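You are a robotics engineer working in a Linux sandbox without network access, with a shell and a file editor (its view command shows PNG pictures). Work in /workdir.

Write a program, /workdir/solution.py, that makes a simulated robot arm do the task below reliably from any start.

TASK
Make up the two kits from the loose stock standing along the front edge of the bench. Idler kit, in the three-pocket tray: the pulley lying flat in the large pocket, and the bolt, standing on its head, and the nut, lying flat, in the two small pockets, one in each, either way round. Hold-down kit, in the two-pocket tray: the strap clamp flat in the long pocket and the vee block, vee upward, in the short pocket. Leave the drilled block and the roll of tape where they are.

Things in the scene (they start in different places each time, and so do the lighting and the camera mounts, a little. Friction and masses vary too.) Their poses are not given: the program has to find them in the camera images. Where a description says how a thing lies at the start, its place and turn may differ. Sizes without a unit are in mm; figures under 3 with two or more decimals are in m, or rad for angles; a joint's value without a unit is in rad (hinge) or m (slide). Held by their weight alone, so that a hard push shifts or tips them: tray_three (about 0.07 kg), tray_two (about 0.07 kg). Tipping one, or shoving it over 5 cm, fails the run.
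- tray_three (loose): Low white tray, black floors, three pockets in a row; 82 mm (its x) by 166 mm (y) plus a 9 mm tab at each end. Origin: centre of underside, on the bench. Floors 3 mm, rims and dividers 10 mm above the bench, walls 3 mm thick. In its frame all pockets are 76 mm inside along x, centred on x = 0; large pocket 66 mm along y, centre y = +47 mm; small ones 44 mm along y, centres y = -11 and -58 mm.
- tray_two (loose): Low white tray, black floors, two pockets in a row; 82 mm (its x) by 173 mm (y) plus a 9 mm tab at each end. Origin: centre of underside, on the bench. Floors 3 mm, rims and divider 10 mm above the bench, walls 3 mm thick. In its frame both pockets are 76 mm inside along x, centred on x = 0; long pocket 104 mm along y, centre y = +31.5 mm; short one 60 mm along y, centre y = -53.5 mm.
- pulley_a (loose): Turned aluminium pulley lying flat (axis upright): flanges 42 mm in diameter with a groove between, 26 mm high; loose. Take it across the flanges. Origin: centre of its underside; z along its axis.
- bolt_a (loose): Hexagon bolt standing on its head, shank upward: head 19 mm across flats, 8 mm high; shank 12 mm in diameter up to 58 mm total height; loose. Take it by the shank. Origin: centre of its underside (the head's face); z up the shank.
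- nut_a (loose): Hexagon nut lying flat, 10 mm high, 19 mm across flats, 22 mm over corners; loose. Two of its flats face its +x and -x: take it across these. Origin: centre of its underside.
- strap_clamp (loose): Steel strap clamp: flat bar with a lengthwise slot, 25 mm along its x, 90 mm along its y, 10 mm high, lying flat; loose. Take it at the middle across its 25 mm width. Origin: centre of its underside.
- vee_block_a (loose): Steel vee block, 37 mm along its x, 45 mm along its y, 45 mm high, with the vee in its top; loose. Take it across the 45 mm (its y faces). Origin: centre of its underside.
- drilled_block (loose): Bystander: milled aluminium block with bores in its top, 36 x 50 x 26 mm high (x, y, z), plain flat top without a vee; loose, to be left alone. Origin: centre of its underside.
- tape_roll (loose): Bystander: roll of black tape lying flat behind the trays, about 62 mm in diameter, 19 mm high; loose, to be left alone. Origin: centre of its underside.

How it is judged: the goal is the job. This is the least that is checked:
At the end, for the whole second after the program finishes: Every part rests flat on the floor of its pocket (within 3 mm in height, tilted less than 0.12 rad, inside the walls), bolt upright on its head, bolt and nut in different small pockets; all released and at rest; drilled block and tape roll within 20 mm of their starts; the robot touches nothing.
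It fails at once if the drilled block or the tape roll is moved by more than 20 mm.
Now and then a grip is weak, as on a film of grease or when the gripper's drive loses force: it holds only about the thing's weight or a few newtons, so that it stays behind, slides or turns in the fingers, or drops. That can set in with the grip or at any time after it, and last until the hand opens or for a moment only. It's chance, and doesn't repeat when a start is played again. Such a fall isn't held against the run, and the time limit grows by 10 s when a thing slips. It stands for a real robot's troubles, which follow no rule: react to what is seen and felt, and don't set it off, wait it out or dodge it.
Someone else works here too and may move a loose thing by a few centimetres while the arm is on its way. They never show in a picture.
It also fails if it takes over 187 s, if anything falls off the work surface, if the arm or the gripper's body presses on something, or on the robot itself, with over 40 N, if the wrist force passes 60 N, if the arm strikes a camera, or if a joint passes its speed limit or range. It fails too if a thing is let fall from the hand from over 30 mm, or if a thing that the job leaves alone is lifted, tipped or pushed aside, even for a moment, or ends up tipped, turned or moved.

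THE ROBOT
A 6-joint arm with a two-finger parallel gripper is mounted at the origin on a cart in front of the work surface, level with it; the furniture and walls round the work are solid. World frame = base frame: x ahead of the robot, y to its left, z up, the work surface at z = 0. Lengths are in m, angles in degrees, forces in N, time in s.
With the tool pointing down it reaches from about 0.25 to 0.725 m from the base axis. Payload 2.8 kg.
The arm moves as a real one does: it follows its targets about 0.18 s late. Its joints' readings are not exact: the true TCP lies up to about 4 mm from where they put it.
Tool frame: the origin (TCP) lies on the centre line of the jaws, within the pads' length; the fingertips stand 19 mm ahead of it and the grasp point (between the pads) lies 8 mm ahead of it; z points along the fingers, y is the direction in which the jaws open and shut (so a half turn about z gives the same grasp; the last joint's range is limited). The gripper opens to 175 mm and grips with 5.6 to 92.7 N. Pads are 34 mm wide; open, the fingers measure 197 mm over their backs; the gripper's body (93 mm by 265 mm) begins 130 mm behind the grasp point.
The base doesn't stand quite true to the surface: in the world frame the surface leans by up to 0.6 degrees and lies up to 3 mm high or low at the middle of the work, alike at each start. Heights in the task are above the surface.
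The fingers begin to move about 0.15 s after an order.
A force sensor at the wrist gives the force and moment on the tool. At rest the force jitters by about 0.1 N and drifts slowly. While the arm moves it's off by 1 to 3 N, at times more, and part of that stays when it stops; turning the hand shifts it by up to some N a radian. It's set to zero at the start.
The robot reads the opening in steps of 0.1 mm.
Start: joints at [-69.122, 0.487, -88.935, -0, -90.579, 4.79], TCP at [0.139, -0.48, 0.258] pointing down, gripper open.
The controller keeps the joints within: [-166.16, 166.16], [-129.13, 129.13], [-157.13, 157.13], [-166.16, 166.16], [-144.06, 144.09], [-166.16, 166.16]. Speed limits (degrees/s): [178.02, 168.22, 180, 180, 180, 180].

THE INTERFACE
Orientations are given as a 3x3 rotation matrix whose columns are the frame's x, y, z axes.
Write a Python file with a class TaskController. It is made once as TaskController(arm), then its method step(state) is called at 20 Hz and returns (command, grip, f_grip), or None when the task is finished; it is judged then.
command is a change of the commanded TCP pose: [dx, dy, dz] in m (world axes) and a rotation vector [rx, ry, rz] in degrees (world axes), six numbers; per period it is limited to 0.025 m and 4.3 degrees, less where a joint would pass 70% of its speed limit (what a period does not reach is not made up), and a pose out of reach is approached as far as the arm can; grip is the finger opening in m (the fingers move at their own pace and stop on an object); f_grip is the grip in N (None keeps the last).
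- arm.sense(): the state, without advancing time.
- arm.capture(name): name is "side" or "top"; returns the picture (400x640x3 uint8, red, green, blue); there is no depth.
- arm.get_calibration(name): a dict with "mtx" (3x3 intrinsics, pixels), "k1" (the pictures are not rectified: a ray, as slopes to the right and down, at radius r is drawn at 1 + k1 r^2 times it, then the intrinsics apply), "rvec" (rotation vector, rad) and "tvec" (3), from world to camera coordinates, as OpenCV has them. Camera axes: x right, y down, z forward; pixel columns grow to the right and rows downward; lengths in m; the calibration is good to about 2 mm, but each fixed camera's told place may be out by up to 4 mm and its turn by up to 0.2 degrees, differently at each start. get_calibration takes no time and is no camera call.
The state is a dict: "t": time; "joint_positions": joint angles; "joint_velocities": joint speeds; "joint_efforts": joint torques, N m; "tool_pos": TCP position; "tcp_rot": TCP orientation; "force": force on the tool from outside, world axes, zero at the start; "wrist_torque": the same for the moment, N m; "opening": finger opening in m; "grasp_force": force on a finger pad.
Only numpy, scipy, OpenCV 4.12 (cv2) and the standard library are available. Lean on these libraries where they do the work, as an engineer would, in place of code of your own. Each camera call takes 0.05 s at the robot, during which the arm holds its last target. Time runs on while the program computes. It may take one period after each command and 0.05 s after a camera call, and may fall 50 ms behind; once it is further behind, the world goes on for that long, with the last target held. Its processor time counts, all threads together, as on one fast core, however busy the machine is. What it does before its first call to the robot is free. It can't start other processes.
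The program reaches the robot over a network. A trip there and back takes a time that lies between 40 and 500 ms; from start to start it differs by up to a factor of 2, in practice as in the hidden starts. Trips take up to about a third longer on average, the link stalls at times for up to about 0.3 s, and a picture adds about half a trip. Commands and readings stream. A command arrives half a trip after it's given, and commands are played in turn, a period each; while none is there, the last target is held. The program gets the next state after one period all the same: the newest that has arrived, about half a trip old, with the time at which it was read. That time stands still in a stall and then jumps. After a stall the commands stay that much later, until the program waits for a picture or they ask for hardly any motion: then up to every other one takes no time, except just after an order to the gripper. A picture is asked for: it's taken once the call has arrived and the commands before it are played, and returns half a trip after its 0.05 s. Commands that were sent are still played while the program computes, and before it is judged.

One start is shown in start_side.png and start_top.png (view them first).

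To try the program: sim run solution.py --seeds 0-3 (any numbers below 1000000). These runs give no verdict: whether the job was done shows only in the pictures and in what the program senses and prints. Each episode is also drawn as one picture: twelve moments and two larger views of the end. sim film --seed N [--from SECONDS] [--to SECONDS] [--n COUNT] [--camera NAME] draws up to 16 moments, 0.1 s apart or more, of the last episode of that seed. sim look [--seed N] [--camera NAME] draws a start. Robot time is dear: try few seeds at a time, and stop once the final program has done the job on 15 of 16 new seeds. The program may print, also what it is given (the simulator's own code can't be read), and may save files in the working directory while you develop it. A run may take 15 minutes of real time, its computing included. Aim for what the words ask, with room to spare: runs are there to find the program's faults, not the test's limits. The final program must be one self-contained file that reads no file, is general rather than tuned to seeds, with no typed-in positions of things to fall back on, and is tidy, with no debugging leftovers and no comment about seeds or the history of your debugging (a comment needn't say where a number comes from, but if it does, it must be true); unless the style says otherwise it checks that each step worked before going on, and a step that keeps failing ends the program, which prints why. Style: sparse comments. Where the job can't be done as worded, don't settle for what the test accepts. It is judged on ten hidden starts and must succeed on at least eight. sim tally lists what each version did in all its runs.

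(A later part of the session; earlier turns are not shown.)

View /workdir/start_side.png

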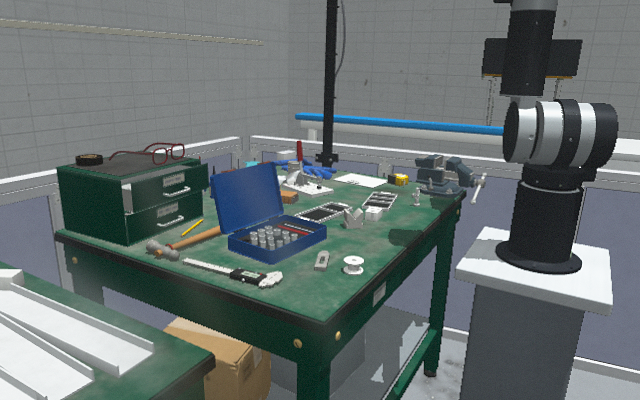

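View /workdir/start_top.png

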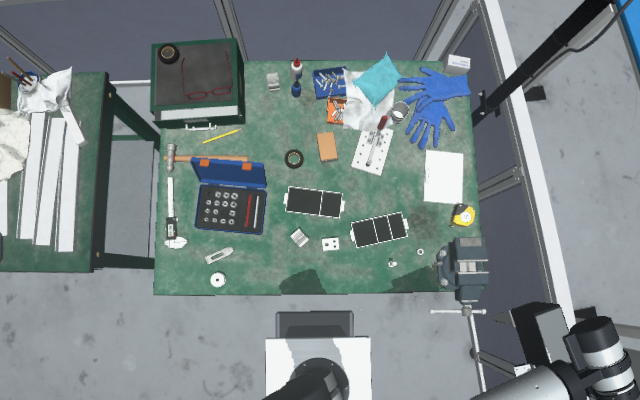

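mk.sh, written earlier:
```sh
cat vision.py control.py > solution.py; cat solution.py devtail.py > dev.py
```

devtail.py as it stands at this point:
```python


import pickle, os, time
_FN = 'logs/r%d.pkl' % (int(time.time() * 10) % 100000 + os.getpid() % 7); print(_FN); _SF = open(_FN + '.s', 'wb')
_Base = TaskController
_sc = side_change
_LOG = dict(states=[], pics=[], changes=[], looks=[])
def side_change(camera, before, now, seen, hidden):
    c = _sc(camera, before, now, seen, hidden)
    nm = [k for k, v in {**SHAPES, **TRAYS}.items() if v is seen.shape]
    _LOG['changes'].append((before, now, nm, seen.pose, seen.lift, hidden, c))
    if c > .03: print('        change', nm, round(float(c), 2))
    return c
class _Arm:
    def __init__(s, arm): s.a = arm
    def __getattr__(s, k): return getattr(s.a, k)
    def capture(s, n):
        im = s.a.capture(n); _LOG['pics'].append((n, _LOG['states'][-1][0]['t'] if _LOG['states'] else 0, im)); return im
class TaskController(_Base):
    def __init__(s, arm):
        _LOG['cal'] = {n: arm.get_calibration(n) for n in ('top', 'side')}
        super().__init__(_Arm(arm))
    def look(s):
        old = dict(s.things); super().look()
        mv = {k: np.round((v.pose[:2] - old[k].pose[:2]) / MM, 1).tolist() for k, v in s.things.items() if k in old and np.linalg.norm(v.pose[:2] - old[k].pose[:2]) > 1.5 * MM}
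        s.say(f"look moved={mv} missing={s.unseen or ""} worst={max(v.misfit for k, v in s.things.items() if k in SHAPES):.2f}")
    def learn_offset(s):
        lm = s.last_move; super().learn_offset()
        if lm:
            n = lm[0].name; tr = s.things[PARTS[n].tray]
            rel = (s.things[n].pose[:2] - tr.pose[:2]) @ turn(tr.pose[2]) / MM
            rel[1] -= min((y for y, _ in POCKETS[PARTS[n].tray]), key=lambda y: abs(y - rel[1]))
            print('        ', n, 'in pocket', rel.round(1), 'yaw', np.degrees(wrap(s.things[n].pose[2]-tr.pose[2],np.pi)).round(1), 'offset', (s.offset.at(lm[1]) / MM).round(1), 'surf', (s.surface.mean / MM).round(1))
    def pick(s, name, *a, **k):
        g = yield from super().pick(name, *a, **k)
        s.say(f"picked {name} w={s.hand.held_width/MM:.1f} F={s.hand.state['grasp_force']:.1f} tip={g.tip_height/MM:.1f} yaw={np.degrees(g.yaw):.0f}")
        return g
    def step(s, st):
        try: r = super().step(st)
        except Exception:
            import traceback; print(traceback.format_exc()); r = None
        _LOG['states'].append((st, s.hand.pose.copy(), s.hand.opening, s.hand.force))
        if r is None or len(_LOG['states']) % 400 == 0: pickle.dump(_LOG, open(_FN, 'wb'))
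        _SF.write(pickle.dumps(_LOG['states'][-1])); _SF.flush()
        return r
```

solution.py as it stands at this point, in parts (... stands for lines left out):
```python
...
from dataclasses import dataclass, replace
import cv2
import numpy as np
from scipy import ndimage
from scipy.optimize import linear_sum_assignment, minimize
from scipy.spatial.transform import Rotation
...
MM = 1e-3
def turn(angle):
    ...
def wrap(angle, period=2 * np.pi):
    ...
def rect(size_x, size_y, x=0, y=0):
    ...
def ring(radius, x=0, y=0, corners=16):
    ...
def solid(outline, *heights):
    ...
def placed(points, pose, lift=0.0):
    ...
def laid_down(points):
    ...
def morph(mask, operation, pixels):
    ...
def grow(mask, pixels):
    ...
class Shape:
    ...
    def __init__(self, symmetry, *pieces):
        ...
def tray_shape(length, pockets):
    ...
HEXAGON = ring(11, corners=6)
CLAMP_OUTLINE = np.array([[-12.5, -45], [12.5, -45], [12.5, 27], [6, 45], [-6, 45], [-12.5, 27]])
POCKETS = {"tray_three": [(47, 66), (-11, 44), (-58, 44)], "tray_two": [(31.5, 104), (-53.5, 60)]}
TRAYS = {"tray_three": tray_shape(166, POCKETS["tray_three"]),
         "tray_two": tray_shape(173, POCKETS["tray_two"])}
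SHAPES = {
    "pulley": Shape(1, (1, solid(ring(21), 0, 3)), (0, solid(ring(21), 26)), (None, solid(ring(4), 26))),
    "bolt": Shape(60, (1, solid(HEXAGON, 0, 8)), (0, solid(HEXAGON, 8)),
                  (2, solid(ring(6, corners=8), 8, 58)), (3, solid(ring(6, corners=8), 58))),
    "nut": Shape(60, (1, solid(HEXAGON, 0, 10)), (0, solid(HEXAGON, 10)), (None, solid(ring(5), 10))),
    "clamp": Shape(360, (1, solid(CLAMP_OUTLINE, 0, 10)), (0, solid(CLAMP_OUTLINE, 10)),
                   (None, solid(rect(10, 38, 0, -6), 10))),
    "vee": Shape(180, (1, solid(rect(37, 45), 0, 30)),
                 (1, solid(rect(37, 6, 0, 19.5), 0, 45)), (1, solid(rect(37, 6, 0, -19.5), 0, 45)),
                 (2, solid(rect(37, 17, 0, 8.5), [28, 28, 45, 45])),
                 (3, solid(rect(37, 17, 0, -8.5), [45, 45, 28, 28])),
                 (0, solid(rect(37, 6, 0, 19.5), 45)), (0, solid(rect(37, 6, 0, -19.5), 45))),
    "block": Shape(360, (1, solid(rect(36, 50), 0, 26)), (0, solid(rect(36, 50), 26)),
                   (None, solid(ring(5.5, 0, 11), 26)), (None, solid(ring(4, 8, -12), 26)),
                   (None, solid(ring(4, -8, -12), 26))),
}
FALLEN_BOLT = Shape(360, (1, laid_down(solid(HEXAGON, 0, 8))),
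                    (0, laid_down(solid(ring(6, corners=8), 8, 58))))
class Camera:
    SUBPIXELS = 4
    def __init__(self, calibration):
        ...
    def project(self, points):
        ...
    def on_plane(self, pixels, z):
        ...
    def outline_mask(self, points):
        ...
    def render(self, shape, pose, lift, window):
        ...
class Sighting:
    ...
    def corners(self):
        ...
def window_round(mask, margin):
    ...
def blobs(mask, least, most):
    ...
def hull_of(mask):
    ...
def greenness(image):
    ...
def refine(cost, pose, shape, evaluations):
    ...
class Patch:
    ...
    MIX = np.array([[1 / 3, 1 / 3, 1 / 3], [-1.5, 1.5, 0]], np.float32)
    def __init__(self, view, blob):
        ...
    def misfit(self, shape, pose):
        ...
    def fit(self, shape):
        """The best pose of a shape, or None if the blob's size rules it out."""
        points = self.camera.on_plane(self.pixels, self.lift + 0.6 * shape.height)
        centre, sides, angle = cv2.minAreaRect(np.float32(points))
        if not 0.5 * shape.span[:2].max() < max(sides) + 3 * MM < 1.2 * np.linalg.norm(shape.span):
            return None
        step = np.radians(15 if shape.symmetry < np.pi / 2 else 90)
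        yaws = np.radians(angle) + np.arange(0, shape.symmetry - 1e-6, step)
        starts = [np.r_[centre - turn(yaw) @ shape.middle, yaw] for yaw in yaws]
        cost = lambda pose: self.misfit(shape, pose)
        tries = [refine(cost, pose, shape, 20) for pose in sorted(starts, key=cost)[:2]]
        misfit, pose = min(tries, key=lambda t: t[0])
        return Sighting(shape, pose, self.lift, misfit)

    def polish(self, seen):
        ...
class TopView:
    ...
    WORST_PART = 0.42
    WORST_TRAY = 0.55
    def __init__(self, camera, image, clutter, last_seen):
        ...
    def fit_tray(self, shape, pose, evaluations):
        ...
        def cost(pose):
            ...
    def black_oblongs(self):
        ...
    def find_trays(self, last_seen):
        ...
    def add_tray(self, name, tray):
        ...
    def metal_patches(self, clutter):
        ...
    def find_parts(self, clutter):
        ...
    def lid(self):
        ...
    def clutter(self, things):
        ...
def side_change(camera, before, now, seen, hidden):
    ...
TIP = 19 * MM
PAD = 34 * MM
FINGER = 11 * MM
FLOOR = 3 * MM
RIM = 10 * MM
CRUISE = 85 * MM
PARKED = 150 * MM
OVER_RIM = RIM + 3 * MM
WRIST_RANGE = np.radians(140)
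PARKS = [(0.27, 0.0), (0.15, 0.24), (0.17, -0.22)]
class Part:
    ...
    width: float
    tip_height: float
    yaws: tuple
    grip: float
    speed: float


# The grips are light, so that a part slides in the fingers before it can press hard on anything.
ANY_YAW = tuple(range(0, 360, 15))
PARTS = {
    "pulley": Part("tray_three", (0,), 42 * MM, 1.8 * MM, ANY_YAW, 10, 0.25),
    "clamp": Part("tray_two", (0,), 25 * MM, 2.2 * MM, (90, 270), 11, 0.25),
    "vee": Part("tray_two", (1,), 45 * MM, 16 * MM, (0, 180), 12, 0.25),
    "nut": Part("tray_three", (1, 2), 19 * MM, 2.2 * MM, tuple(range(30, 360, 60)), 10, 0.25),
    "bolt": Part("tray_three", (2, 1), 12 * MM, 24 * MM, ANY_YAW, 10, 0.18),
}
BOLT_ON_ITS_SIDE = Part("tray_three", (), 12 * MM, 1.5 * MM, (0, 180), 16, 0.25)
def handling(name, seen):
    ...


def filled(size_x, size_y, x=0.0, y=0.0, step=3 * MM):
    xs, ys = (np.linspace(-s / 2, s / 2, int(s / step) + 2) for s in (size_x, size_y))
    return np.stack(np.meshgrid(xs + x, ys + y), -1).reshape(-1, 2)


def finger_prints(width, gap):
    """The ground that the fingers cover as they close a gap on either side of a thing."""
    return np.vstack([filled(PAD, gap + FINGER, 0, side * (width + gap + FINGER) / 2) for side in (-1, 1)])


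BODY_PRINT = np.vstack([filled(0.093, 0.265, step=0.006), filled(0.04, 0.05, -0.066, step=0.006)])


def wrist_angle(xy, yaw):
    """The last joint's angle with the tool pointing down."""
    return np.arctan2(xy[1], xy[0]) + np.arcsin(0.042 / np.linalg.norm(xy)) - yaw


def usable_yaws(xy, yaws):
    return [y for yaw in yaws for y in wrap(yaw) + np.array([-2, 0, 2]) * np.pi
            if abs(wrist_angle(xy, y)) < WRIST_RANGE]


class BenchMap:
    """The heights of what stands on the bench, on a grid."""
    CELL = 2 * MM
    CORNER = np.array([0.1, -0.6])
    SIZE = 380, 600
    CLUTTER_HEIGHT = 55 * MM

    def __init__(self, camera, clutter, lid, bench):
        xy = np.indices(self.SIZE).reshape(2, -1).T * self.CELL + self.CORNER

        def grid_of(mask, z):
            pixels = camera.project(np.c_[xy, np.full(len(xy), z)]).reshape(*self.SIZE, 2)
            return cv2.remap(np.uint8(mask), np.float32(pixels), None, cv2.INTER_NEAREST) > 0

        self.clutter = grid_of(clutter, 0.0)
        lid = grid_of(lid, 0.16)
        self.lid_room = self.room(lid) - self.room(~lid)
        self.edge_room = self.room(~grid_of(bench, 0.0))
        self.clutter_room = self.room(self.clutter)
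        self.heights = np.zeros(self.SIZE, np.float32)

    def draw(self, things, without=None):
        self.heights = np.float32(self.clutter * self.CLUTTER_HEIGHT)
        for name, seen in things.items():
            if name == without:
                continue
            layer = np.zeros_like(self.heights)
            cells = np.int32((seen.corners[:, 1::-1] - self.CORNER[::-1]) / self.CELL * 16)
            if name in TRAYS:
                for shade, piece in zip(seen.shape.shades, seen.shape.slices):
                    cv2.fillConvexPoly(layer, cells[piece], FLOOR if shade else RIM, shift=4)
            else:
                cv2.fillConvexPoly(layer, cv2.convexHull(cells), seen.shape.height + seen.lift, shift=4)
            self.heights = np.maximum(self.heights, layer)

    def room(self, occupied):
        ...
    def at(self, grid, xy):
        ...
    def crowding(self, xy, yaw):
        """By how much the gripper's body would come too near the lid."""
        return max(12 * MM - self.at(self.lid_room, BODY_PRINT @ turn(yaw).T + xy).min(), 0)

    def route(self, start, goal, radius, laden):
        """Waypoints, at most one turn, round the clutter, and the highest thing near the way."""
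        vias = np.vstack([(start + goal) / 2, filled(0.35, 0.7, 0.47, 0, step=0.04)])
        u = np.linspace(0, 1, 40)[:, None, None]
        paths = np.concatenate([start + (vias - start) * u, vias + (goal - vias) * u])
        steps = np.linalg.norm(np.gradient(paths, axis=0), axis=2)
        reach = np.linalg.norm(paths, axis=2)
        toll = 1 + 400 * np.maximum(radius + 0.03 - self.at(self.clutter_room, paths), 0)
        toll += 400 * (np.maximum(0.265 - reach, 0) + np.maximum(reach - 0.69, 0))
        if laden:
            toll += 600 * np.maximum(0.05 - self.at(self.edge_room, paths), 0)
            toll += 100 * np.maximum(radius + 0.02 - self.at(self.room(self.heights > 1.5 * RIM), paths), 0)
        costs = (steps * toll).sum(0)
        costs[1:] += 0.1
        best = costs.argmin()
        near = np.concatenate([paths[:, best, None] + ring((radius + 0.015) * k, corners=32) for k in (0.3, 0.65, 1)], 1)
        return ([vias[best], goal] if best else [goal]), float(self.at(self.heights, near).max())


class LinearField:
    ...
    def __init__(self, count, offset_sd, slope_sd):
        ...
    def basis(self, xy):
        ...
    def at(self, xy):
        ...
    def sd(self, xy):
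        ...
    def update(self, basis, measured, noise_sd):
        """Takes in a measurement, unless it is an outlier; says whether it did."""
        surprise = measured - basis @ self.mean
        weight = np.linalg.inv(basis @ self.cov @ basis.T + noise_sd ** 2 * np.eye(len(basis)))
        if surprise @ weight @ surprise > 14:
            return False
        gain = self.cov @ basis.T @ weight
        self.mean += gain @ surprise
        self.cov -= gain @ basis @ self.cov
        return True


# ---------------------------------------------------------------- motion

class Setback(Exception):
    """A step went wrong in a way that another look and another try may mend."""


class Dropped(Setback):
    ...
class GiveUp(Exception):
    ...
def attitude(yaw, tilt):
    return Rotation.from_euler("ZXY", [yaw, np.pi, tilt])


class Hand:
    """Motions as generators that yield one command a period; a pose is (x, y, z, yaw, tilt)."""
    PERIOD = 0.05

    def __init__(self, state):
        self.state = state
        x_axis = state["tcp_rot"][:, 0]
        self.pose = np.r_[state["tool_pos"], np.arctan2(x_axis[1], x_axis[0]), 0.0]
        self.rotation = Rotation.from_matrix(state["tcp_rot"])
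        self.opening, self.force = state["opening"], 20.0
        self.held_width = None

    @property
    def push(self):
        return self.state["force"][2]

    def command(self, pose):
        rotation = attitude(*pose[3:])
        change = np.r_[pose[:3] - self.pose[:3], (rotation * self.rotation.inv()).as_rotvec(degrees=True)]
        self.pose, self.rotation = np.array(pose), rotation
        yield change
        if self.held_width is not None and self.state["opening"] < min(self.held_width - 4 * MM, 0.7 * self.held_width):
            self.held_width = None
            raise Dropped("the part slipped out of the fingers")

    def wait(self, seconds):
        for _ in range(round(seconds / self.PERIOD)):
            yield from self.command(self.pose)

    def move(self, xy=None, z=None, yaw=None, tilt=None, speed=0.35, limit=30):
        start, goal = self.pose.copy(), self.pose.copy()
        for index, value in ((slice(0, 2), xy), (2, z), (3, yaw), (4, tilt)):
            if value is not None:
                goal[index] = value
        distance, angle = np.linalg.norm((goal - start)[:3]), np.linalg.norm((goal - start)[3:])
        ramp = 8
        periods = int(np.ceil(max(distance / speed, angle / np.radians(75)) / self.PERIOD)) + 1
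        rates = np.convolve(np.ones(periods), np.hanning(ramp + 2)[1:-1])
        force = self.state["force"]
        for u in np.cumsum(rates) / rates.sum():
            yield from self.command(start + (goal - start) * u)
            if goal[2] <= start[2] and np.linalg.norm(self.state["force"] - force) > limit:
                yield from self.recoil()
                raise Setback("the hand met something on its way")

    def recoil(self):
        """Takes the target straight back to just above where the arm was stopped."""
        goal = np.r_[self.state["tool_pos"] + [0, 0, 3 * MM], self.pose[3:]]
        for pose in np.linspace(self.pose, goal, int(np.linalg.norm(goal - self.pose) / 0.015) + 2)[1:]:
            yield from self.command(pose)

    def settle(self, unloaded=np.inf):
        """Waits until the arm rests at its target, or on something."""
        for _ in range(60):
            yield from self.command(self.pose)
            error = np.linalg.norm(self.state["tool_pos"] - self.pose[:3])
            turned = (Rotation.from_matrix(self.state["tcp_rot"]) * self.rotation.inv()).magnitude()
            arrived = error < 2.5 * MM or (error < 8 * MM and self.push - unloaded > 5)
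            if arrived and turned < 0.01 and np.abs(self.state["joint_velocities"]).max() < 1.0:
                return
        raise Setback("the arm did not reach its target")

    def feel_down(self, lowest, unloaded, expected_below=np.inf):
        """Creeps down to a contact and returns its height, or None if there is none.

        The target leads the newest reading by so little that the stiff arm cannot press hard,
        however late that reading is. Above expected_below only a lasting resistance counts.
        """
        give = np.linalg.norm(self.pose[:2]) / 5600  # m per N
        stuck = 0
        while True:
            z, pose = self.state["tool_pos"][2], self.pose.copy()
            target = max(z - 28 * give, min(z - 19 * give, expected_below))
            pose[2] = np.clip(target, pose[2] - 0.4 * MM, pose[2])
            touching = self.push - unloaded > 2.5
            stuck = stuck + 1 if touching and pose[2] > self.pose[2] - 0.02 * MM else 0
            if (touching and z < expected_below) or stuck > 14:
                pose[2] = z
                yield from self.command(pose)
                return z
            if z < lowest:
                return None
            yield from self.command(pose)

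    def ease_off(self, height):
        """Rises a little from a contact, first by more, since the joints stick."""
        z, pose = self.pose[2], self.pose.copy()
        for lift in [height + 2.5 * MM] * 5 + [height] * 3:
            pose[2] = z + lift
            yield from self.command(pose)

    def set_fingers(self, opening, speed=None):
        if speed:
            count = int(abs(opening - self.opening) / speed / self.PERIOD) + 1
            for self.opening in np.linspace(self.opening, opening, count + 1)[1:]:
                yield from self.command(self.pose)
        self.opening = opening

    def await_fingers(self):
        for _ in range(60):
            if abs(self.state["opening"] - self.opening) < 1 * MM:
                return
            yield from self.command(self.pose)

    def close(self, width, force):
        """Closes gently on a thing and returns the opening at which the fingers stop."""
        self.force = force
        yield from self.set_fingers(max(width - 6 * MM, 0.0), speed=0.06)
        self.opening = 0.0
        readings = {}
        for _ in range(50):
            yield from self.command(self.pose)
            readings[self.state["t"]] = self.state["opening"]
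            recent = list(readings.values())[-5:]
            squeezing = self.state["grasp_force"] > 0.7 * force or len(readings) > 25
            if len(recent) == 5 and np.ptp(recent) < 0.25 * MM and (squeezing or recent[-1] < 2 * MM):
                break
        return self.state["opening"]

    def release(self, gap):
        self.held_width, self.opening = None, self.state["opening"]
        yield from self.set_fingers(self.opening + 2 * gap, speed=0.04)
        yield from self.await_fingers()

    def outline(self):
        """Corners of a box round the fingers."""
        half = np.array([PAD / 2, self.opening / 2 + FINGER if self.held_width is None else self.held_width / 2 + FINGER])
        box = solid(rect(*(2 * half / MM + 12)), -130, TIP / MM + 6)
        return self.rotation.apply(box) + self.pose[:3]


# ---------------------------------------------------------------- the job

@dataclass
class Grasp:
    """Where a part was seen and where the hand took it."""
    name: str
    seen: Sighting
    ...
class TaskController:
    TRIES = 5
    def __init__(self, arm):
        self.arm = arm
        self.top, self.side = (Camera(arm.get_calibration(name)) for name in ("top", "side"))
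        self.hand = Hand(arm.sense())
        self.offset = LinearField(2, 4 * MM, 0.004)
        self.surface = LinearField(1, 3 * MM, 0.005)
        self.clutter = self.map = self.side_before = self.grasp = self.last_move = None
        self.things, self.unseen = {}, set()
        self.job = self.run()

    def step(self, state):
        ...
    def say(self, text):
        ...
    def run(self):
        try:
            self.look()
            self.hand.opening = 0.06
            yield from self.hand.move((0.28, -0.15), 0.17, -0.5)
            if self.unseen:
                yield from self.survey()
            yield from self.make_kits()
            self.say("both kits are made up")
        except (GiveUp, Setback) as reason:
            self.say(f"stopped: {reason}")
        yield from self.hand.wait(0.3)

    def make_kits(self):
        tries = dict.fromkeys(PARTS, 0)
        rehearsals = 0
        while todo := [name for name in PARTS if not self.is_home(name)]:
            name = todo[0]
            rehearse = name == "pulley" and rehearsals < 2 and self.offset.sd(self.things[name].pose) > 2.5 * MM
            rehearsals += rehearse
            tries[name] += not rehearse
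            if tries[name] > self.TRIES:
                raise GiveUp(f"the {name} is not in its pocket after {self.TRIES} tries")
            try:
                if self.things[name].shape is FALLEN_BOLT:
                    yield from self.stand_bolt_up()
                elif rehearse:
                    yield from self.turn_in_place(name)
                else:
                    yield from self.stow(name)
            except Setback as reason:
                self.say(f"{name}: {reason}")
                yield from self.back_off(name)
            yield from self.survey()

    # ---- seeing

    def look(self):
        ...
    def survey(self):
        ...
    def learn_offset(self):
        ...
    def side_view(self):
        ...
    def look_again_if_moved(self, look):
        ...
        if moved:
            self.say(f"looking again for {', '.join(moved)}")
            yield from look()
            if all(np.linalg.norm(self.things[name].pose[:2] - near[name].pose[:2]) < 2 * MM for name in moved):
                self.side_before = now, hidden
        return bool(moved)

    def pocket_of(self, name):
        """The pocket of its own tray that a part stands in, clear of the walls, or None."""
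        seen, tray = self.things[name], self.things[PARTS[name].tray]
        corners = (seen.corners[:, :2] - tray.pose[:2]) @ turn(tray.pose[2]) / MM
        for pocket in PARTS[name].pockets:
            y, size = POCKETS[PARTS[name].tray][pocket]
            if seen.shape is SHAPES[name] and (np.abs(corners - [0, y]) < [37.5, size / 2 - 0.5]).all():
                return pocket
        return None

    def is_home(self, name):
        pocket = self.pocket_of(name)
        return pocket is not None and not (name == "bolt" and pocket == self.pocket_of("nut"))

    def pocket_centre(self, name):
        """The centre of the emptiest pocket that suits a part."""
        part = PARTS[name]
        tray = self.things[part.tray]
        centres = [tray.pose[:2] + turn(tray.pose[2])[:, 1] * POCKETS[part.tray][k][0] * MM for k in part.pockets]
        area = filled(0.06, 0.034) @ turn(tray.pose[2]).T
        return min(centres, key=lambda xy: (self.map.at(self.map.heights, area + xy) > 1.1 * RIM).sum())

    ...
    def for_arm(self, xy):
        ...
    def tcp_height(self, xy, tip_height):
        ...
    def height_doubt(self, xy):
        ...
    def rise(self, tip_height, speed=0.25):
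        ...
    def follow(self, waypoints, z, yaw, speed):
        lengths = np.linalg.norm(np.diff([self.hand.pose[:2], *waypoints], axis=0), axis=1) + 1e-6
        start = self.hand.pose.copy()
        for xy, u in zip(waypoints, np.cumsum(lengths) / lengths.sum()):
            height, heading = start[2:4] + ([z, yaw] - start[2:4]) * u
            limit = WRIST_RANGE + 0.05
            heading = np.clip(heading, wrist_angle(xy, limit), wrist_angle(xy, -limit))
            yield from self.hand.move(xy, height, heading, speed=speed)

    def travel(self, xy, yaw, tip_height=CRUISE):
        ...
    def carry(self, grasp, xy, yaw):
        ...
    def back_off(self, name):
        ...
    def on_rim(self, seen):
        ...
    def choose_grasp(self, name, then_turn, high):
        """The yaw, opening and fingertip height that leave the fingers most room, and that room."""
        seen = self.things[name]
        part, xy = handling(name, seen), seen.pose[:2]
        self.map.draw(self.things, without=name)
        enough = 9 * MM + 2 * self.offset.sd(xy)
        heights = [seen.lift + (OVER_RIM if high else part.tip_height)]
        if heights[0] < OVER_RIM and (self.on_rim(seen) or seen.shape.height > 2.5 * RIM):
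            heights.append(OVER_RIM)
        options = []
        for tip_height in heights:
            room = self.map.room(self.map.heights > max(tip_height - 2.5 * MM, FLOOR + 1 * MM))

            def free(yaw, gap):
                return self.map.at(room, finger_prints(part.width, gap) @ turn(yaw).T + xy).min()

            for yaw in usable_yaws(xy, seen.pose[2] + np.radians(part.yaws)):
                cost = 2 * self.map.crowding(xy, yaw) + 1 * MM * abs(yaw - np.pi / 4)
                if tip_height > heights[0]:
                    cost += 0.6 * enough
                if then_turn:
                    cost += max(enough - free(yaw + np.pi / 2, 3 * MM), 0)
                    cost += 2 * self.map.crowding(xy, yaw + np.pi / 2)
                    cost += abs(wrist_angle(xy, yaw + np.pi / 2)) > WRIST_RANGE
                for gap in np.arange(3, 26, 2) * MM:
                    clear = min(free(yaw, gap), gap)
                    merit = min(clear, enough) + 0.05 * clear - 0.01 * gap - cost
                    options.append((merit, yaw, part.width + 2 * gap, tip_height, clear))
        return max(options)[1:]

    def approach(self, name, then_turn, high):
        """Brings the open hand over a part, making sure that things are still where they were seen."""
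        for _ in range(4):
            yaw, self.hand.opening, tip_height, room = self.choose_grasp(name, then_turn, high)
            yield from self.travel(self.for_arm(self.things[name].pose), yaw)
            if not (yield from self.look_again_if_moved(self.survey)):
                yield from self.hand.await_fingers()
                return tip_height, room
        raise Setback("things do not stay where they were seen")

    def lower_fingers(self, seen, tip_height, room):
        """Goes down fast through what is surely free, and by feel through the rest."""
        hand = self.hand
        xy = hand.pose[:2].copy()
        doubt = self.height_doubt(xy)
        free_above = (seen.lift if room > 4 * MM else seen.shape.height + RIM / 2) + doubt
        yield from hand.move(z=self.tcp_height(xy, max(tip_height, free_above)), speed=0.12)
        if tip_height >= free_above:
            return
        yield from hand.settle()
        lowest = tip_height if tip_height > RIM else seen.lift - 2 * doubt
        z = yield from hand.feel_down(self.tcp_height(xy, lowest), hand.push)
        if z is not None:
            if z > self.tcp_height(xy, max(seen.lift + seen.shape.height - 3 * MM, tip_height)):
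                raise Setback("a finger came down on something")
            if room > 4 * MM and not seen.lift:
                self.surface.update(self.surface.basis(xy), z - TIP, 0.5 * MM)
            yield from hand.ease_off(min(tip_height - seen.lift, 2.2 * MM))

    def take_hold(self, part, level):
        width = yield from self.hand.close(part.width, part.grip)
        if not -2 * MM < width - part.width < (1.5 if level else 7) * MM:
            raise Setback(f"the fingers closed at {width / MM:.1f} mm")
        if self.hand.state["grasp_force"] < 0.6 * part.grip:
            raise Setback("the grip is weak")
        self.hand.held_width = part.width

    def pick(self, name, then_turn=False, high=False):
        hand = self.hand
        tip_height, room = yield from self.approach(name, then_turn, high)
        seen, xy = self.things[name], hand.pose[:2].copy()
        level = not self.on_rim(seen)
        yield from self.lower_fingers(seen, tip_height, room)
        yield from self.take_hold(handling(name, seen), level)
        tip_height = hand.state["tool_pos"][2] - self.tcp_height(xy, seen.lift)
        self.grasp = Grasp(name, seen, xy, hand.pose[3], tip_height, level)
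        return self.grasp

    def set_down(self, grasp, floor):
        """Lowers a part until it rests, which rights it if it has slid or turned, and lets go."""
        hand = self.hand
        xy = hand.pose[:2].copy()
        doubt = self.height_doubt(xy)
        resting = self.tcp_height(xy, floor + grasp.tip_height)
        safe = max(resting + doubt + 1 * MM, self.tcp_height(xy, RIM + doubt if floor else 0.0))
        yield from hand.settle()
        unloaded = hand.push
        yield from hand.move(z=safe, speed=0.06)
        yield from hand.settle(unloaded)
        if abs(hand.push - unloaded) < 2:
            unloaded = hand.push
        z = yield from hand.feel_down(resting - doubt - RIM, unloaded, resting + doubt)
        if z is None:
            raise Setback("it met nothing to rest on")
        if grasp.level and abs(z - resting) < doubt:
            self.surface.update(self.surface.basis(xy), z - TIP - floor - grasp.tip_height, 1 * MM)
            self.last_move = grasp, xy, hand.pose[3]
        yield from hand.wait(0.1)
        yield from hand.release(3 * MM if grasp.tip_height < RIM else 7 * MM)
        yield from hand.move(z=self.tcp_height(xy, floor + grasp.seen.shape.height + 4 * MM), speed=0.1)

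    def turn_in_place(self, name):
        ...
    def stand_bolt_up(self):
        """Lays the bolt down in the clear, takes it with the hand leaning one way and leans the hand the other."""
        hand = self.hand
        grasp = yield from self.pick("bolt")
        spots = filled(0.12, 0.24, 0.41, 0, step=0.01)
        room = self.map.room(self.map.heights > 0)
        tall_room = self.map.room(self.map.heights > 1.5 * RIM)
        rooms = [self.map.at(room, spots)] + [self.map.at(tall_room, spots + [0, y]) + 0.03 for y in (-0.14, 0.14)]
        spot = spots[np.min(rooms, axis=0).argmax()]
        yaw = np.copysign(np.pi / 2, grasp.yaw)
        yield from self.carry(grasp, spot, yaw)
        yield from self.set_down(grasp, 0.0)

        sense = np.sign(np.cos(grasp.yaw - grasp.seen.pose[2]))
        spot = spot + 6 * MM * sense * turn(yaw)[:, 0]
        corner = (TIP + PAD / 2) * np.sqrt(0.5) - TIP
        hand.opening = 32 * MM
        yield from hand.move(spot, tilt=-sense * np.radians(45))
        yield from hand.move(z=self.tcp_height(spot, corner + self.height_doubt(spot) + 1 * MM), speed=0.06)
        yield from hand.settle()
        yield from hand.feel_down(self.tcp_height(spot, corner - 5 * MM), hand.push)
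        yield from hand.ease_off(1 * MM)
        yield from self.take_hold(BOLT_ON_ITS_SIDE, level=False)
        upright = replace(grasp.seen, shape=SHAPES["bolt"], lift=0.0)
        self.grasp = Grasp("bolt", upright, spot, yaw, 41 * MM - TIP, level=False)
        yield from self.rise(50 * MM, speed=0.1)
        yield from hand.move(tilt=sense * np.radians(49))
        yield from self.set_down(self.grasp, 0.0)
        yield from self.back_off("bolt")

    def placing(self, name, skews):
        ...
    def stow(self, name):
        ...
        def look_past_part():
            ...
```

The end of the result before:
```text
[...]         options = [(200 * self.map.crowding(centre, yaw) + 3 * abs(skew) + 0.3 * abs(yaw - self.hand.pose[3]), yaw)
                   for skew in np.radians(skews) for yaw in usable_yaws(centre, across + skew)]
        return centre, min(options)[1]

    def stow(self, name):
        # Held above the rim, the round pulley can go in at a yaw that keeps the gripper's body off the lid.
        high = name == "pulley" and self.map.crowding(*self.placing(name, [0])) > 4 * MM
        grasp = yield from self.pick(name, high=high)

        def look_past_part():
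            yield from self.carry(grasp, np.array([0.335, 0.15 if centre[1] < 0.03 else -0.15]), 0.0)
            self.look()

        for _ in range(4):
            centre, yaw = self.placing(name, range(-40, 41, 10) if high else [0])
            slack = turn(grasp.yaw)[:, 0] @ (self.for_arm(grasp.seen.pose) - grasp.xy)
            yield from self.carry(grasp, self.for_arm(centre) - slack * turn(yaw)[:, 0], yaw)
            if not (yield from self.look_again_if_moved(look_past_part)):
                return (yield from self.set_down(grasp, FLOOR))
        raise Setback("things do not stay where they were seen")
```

```bash
cd /workdir; python3 - <<'E'
def between(s,a,b,new):
    i=s.index(a); j=s.index(b,i) if b else len(s); return s[:i]+new+s[j:]
def rep(s,a,b):
    assert a in s,a
    return s.replace(a,b)
s=open('control.py').read()
s=rep(s,"PARKS = [","WAY_IN = (0.28, -0.15), 0.17, -0.5\nPARKS = [")
s=rep(s,"self.hand.move((0.28, -0.15), 0.17, -0.5)","self.hand.move(*WAY_IN)")
s=rep(s,'''# The grips are light, so that a part slides in the fingers before it can press hard on anything.
ANY_YAW = tuple(range(0, 360, 15))
''','''ANY_YAW = tuple(range(0, 360, 15))
# The grips are light, so that a part slides in the fingers before it can press hard on anything.
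''')
s=between(s,"def finger_prints","BODY_PRINT",'''def finger_prints(width, gap, margin=0.0):
    """The ground that the fingers cover as they close a gap on either side of a thing."""
    depth = gap + FINGER + margin
    return np.vstack([filled(PAD + 2 * margin, depth, 0, side * (width + depth) / 2) for side in (-1, 1)])


''')
s=between(s,"def wrist_angle","class BenchMap",'''def neutral_yaw(xy):
    """The yaw of the tool, pointing down, at which the last joint is in the middle of its range."""
    return np.arctan2(xy[1], xy[0]) + np.arcsin(0.042 / np.hypot(xy[0], xy[1]))


def usable_yaws(xy, yaws):
    middle = neutral_yaw(xy)
    return [middle + wrap(yaw - middle) for yaw in yaws if abs(wrap(yaw - middle)) < WRIST_RANGE]


''')
s=rep(s,"abs(wrist_angle(xy, yaw + np.pi / 2)) > WRIST_RANGE","yaw + np.pi / 2 - neutral_yaw(xy) > WRIST_RANGE")
s=rep(s,'''            limit = WRIST_RANGE + 0.05
            heading = np.clip(heading, wrist_angle(xy, limit), wrist_angle(xy, -limit))
''','''            heading = neutral_yaw(xy) + np.clip(heading - neutral_yaw(xy), -WRIST_RANGE - 0.1, WRIST_RANGE + 0.1)
''')
s=rep(s,"        self.heights = np.zeros(self.SIZE, np.float32)\n","        self.draw({})\n")
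s=rep(s,"self.CLUTTER_HEIGHT)\n        for name","self.CLUTTER_HEIGHT)\n        self.parts = np.zeros(self.SIZE, bool)\n        for name")
s=rep(s,"seen.shape.height + seen.lift, shift=4)\n","seen.shape.height + seen.lift, shift=4)\n                self.parts |= layer > 0\n")
s=rep(s,"self.at(self.room(self.heights > 1.5 * RIM), paths)","self.at(self.room(self.parts), paths)")
s=rep(s,"        tall_room = self.map.room(self.map.heights > 1.5 * RIM)\n","        tall_room = self.map.room(self.map.heights > 1.5 * RIM)\n")
s=rep(s,'''        near = np.concatenate([paths[:, best, None] + ring((radius + 0.015) * k, corners=32) for k in (0.3, 0.65, 1)], 1)
        return ([vias[best], goal] if best else [goal]), float(self.at(self.heights, near).max())
''','''        disc = np.vstack([ring((radius + 0.015) * k, corners=32) for k in (0.3, 0.65, 1)])
        highest = float(self.at(self.heights, paths[:, best, None] + disc).max())
        return ([vias[best], goal] if best else [goal]), highest
''')
s=rep(s,'''unless it is an outlier; says whether it did."""''','''unless it is an outlier."""''')
s=between(s,"        if surprise @ weight","# ---------------------------------------------------------------- motion",'''        if surprise @ weight @ surprise < 14:
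            gain = self.cov @ basis.T @ weight
            self.mean += gain @ surprise
            self.cov -= gain @ basis @ self.cov


''')
s=between(s,"    def __init__(self, state):","    def recoil",'''    def __init__(self, state):
        self.state = state
        self.pose = np.zeros(5)
        self.adopt_reading()
        self.opening, self.force = state["opening"], 20.0
        self.held_width = None

    def adopt_reading(self):
        """Takes the pose at which the arm rests for the commanded one."""
        self.rotation = Rotation.from_matrix(self.state["tcp_rot"])
        x_axis = self.state["tcp_rot"][:, 0]
        self.pose[:3] = self.state["tool_pos"]
        self.pose[3] += wrap(np.arctan2(x_axis[1], x_axis[0]) - self.pose[3])

    @property
    def push(self):
        return self.state["force"][2]

    def command(self, pose):
        rotation = attitude(*pose[3:])
        change = np.r_[pose[:3] - self.pose[:3], (rotation * self.rotation.inv()).as_rotvec(degrees=True)]
        self.pose, self.rotation = np.array(pose), rotation
        yield change
        if self.held_width is not None and self.state["opening"] < 0.67 * self.held_width:
            self.held_width = None
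            raise Dropped("it slipped out of the fingers")

    def wait(self, seconds):
        for _ in range(round(seconds / self.PERIOD)):
            yield from self.command(self.pose)

    def move(self, xy=None, z=None, yaw=None, tilt=None, speed=0.35):
        start, goal = self.pose.copy(), self.pose.copy()
        for index, value in ((slice(0, 2), xy), (2, z), (3, yaw), (4, tilt)):
            if value is not None:
                goal[index] = value
        way = np.linspace(start, goal, 21).T
        wrist_rate = 20 * np.abs(np.diff(neutral_yaw(way) - way[3])).max()
        seconds = max(np.linalg.norm((goal - start)[:3]) / speed,
                      np.linalg.norm((goal - start)[3:]) / np.radians(75), wrist_rate / np.radians(100))
        rates = np.convolve(np.ones(int(seconds / self.PERIOD) + 2), np.hanning(10)[1:-1])
        force = self.state["force"]
        for u in np.cumsum(rates) / rates.sum():
            yield from self.command(start + (goal - start) * u)
            if goal[2] < start[2] + 2 * MM and np.linalg.norm(self.state["force"] - force) > 35:
                yield from self.recoil()
                raise Setback("the hand met something on its way")

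''')
s=rep(s,'''        raise Setback("the arm did not reach its target")''','''        self.adopt_reading()
        raise Setback("the arm did not reach its target")''')
s=rep(s,"(error < 8 * MM and self.push - unloaded > 5)","self.push - unloaded > 5")
s=rep(s,"        stuck = 0\n        while True:\n","        stuck = 0\n        for _ in range(500):\n")
s=rep(s,'''                return None
            yield from self.command(pose)
''','''                return None
            yield from self.command(pose)
        raise Setback("the hand does not come down")
''')
s=between(s,"    def set_fingers","    def await_fingers",'''    def ramp_fingers(self, opening, speed):
        count = int(abs(opening - self.opening) / speed / self.PERIOD) + 1
        for step in np.linspace(self.opening, opening, count + 1)[1:]:
            self.opening = step
            yield from self.command(self.pose)

''')
s=s.replace("set_fingers","ramp_fingers")
s=between(s,"    def outline(self):","# ---------------------------------------------------------------- the job",'''    def outline(self):
        """Corners of a box round the fingers."""
        across = (self.held_width or self.opening) + 2 * FINGER
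        box = solid(rect(PAD / MM + 12, across / MM + 12), -130, TIP / MM + 6)
        return self.rotation.apply(box) + self.pose[:3]


''')
s=rep(s,"LinearField(2, 4 * MM, 0.004)","LinearField(2, 4 * MM, 0.007)")
s=rep(s,'''"""The yaw, opening and fingertip height that leave the fingers most room, and that room."""''','''"""The yaw, the gap beside the part and the fingertip height that leave the fingers most room."""''')
s=rep(s,"options.append((merit, yaw, part.width + 2 * gap, tip_height, clear))","options.append((merit, yaw, gap, tip_height))")
s=between(s,"    def approach","    def take_hold",'''    def approach(self, name, then_turn, high):
        """Brings the open hand over a part, making sure that things are still where they were seen."""
        for _ in range(4):
            seen = self.things[name]
            yaw, gap, tip_height = self.choose_grasp(name, then_turn, high)
            self.hand.opening = handling(name, seen).width + 2 * gap
            yield from self.travel(self.for_arm(seen.pose), yaw)
            if not (yield from self.look_again_if_moved(self.survey)):
                yield from self.hand.settle()
                yield from self.hand.await_fingers()
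                return gap, tip_height
        raise Setback("things do not stay where they were seen")

    def lower_fingers(self, name, gap, tip_height):
        """Goes down fast through what is surely free, and by feel through the rest."""
        hand, seen = self.hand, self.things[name]
        xy, top = hand.pose[:2].copy(), seen.lift + seen.shape.height
        margin, doubt = 1.5 * MM + 2 * self.offset.sd(xy), self.height_doubt(xy)
        prints = finger_prints(handling(name, seen).width, gap, margin) @ turn(hand.pose[3]).T + seen.pose[:2]
        beneath = max(self.map.at(self.map.heights, prints).max(), top if gap < margin else 0)
        yield from hand.move(z=self.tcp_height(xy, max(tip_height, beneath + doubt)), speed=0.12)
        if tip_height >= beneath + doubt:
            return
        yield from hand.settle()
        lowest = tip_height if tip_height > RIM else seen.lift - 2 * doubt
        z = yield from hand.feel_down(self.tcp_height(xy, lowest), hand.push)
        if z is not None:
            if z > self.tcp_height(xy, top - 3 * MM + (doubt if beneath == 0 else 0)):
                raise Setback("a finger came down on something")
            if beneath == 0:
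                self.surface.update(self.surface.basis(xy), z - TIP, 0.5 * MM)
            yield from hand.ease_off(min(tip_height - seen.lift, 2.2 * MM))

''')
s=rep(s,"top - 3 * MM + (doubt if beneath == 0 else 0))","top - 3 * MM)")
s=rep(s,"        tip_height, room = yield from self.approach","        gap, tip_height = yield from self.approach")
s=rep(s,"self.lower_fingers(seen, tip_height, room)","self.lower_fingers(name, gap, tip_height)")
s=rep(s,'''1 * MM)
            self.last_move = grasp, xy, hand.pose[3]
''','''1 * MM)
        if grasp.level and abs(z - resting) < doubt + 3 * MM:
            self.last_move = grasp, xy, hand.pose[3]
''')
s=rep(s,'''                yield from self.back_off(name)
            yield from self.survey()
''','''                yield from self.back_off(name)
            yield from self.survey()
            if self.is_home(name):
                self.say(f"the {name} is in its pocket, {self.clearance(name) / MM:.1f} mm clear of the walls")
''')
s=between(s,"    def pocket_of","    def pocket_centre",'''    def clearances(self, name):
        """For each pocket that suits a part, how far inside its walls the part stands."""
        part = PARTS[name]
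        tray = self.things[part.tray]
        corners = (self.things[name].corners[:, :2] - tray.pose[:2]) @ turn(tray.pose[2]) / MM
        return {k: ([38, size / 2] - np.abs(corners - [0, y])).min() * MM
                for k, (y, size) in enumerate(POCKETS[part.tray]) if k in part.pockets}

    def pocket_of(self, name):
        inside = [k for k, clearance in self.clearances(name).items() if clearance > 0.5 * MM]
        return inside[0] if inside and self.things[name].shape is SHAPES[name] else None

    def is_home(self, name):
        pocket = self.pocket_of(name)
        return pocket is not None and not (name == "bolt" and pocket == self.pocket_of("nut"))

''')
s=rep(s,'''                self.say(f"the {name} is in its pocket, {self.clearance(name) / MM:.1f} mm clear of the walls")
''','''                clearance = max(self.clearances(name).values())
                self.say(f"the {name} is in its pocket, {clearance / MM:.1f} mm clear of the walls")
''')
open('control.py','w').write(s)
E
sh mk.sh; python3 -m pyflakes solution.py 2>/dev/null; awk 'length>120' solution.py; sed -n '/def close/,/def learn_offset/p' solution.py; (sim run dev.py --seeds 20-21 > o1 &  sim run dev.py --seeds 6-7 > o2; wait); cat o1 o2 | grep -v -e picked -e 'look moved'
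```

```text
    def close(self, width, force):
        """Closes gently on a thing and returns the opening at which the fingers stop."""
        self.force = force
        yield from self.ramp_fingers(max(width - 6 * MM, 0.0), speed=0.06)
        self.opening = 0.0
        readings = {}
        for _ in range(50):
            yield from self.command(self.pose)
            readings[self.state["t"]] = self.state["opening"]
            recent = list(readings.values())[-5:]
            squeezing = self.state["grasp_force"] > 0.7 * force or len(readings) > 25
            if len(recent) == 5 and np.ptp(recent) < 0.25 * MM and (squeezing or recent[-1] < 2 * MM):
                break
        return self.state["opening"]

    def release(self, gap):
        self.held_width, self.opening = None, self.state["opening"]
        yield from self.ramp_fingers(self.opening + 2 * gap, speed=0.04)
        yield from self.await_fingers()

    def outline(self):
        """Corners of a box round the fingers."""
        across = (self.held_width or self.opening) + 2 * FINGER
        box = solid(rect(PAD / MM + 12, across / MM + 12), -130, TIP / MM + 6)
        return self.rotation.apply(box) + self.pose[:3]


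# ---------------------------------------------------------------- the job

@dataclass
class Grasp:
    """Where a part was seen and where the hand took it."""
    name: str
    seen: Sighting
    xy: np.ndarray
    yaw: float
    tip_height: float
    level: bool


class TaskController:
    TRIES = 5

    def __init__(self, arm):
        self.arm = arm
        self.top, self.side = (Camera(arm.get_calibration(name)) for name in ("top", "side"))
        self.hand = Hand(arm.sense())
        self.offset = LinearField(2, 4 * MM, 0.007)
        self.surface = LinearField(1, 3 * MM, 0.005)
        self.clutter = self.map = self.side_before = self.grasp = self.last_move = None
        self.things, self.unseen = {}, set()
        self.job = self.run()

    def step(self, state):
        self.hand.state = state
        try:
            return next(self.job), self.hand.opening, self.hand.force
        except StopIteration:
            return None

    def say(self, text):
        print(f"{self.hand.state['t']:6.1f} s  {text}")

    def run(self):
        try:
            self.look()
            self.hand.opening = 0.06
            yield from self.hand.move(*WAY_IN)
            if self.unseen:
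                yield from self.survey()
            yield from self.make_kits()
            self.say("both kits are made up")
        except (GiveUp, Setback) as reason:
            self.say(f"stopped: {reason}")
        yield from self.hand.wait(0.3)

    def make_kits(self):
        tries = dict.fromkeys(PARTS, 0)
        rehearsals = 0
        while todo := [name for name in PARTS if not self.is_home(name)]:
            name = todo[0]
            rehearse = name == "pulley" and rehearsals < 2 and self.offset.sd(self.things[name].pose) > 2.5 * MM
            rehearsals += rehearse
            tries[name] += not rehearse
            if tries[name] > self.TRIES:
                raise GiveUp(f"the {name} is not in its pocket after {self.TRIES} tries")
            try:
                if self.things[name].shape is FALLEN_BOLT:
                    yield from self.stand_bolt_up()
                elif rehearse:
                    yield from self.turn_in_place(name)
                else:
                    yield from self.stow(name)
            except Setback as reason:
                self.say(f"{name}: {reason}")
                yield from self.back_off(name)
            yield from self.survey()
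            if self.is_home(name):
                clearance = max(self.clearances(name).values())
                self.say(f"the {name} is in its pocket, {clearance / MM:.1f} mm clear of the walls")

    # ---- seeing

    def look(self):
        self.side_before = self.side_view()
        view = TopView(self.top, self.arm.capture("top"), self.clutter, self.things)
        self.things.update(view.things)
        self.unseen = {*TRAYS, *PARTS} - set(view.things)
        if self.clutter is None:
            clutter = view.clutter(self.things)
            self.map = BenchMap(self.top, clutter, view.lid(), view.bench)
            if not self.unseen:
                self.clutter = clutter
        self.map.draw(self.things)

    def survey(self):
        """Takes the arm out of the top camera's way and finds the trays and parts."""
        unseen = {*TRAYS, *PARTS}
        for park in np.array(PARKS):
            yield from self.travel(park, np.arctan2(park[1], park[0]), PARKED)
            yield from self.hand.wait(0.1)
            self.look()
            unseen &= self.unseen
            if not unseen:
                return self.learn_offset()
        raise GiveUp(f"cannot find {', '.join(sorted(unseen))}")

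    def learn_offset(self):
seed 20: ran (83.13 s, 2.98 s of it while the program computed)
  peaks (forces smoothed over 0.04 s; joint_speed as a share of its limit): {'wrist_N': 16.92, 'joint_speed': 0.49}; upsets: ['pulley_a was moved 26 mm at 4.2 s']
  printed:
    logs/r2137.pkl
            change ['pulley'] 0.61
       4.6 s  looking again for pulley
             pulley in pocket [-149.5  526.7] yaw 28.3 offset [-0.5 -4.2] surf [-2.4  1.  -2.1]
             pulley in pocket [-0.5 -4.5] yaw 84.8 offset [-2.9 -6.3] surf [-4.   0.1  2.3]
      54.5 s  the pulley is in its pocket, 7.6 mm clear of the walls
      79.9 s  stopped: cannot find vee
seed 21: ran (111.82 s, 2.4 s of it while the program computed)
  peaks (forces smoothed over 0.04 s; joint_speed as a share of its limit): {'wrist_N': 15.46, 'joint_speed': 0.5}
  printed:
    logs/r2136.pkl
             pulley in pocket [-97.6 -49.5] yaw 19.9 offset [3.3 2.3] surf [-2.7  0.3  0.5]
             pulley in pocket [1.7 0.6] yaw 17.8 offset [4.3 2.3] surf [-3.  -1.2 -1.1]
      40.4 s  the pulley is in its pocket, 11.6 mm clear of the walls
             clamp in pocket [-0.1 -0.6] yaw -0.2 offset [3.4 2.1] surf [-3.  -2.2 -0.6]
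      57.8 s  the clamp is in its pocket, 6.4 mm clear of the walls
             vee in pocket [-0.2 -1. ] yaw 89.7 offset [3.  1.4] surf [-3.  -2.6 -0.5]
      73.3 s  the vee is in its pocket, 10.4 mm clear of the walls
             nut in pocket [0.2 0.1] yaw 47.5 offset [4.1 2.2] surf [-3.1 -2.7 -1. ]
      91.4 s  the nut is in its pocket, 11.2 mm clear of the walls
             bolt in pocket [ 0.2 -0.6] yaw 33.0 offset [3.9 2. ] surf [-3.1 -2.6 -1. ]
     108.9 s  the bolt is in its pocket, 11.6 mm clear of the walls
     108.9 s  both kits are made up
seed 20 drawn, picture: /workdir/pics/film_36_20.png
seed 21 drawn, picture: /workdir/pics/film_36_21.png
2 run
seed 6: ran (89.92 s, 1.94 s of it while the program computed)
  peaks (forces smoothed over 0.04 s; joint_speed as a share of its limit): {'wrist_N': 16.22, 'joint_speed': 0.49}
  printed:
    logs/r2132.pkl
             pulley in pocket [-142.    -1.7] yaw 2.7 offset [ 1.7 -2.5] surf [-3.1  0.2 -0.6]
             pulley in pocket [0.4 0.1] yaw 10.7 offset [ 2.  -2.4] surf [-3.2 -1.4 -0.5]
      42.8 s  the pulley is in its pocket, 11.9 mm clear of the walls
             clamp in pocket [-0.  -1.4] yaw 0.1 offset [ 1.8 -3.7] surf [-3.1 -1.9 -1. ]
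      61.5 s  the clamp is in its pocket, 5.6 mm clear of the walls
      86.8 s  stopped: cannot find clamp, vee
seed 7: ran (142.2 s, 2.89 s of it while the program computed)
  peaks (forces smoothed over 0.04 s; joint_speed as a share of its limit): {'wrist_N': 15.81, 'joint_speed': 0.49}
  printed:
    logs/r2130.pkl
            change ['pulley'] 0.05
            change ['nut'] 0.03
      16.4 s  pulley: the grip is weak
            change ['pulley'] 0.05
             pulley in pocket [-19.8  94.2] yaw -80.8 offset [ 2.3 -0.5] surf [-0.  0.  0.]
             pulley in pocket [-0.1  0.1] yaw 50.8 offset [ 2.2 -0.5] surf [-2.4  0.   0.3]
      65.2 s  the pulley is in its pocket, 12.0 mm clear of the walls
             clamp in pocket [-0.2  0.7] yaw 0.1 offset [ 2.1 -0.4] surf [-2.7 -2.3 -3.2]
      86.9 s  the clamp is in its pocket, 6.3 mm clear of the walls
             vee in pocket [-0.2 -1. ] yaw 90.0 offset [ 2.1 -0.6] surf [-2.7 -1.9 -3.3]
     103.5 s  the vee is in its pocket, 10.5 mm clear of the walls
            change ['nut'] 0.03
             nut in pocket [ 0.4 -0.8] yaw -68.0 offset [ 1.4 -0.6] surf [-2.7 -1.9 -3.3]
     120.8 s  the nut is in its pocket, 10.4 mm clear of the walls
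            change ['bolt'] 0.04
             bolt in pocket [1.  0.3] yaw -82.8 offset [ 1.5 -0.9] surf [-2.8 -1.3 -2.5]
     139.2 s  the bolt is in its pocket, 11.6 mm clear of the walls
     139.2 s  both kits are made up
seed 6 drawn, picture: /workdir/pics/film_37_6.png
seed 7 drawn, picture: /workdir/pics/film_37_7.png
2 run
```

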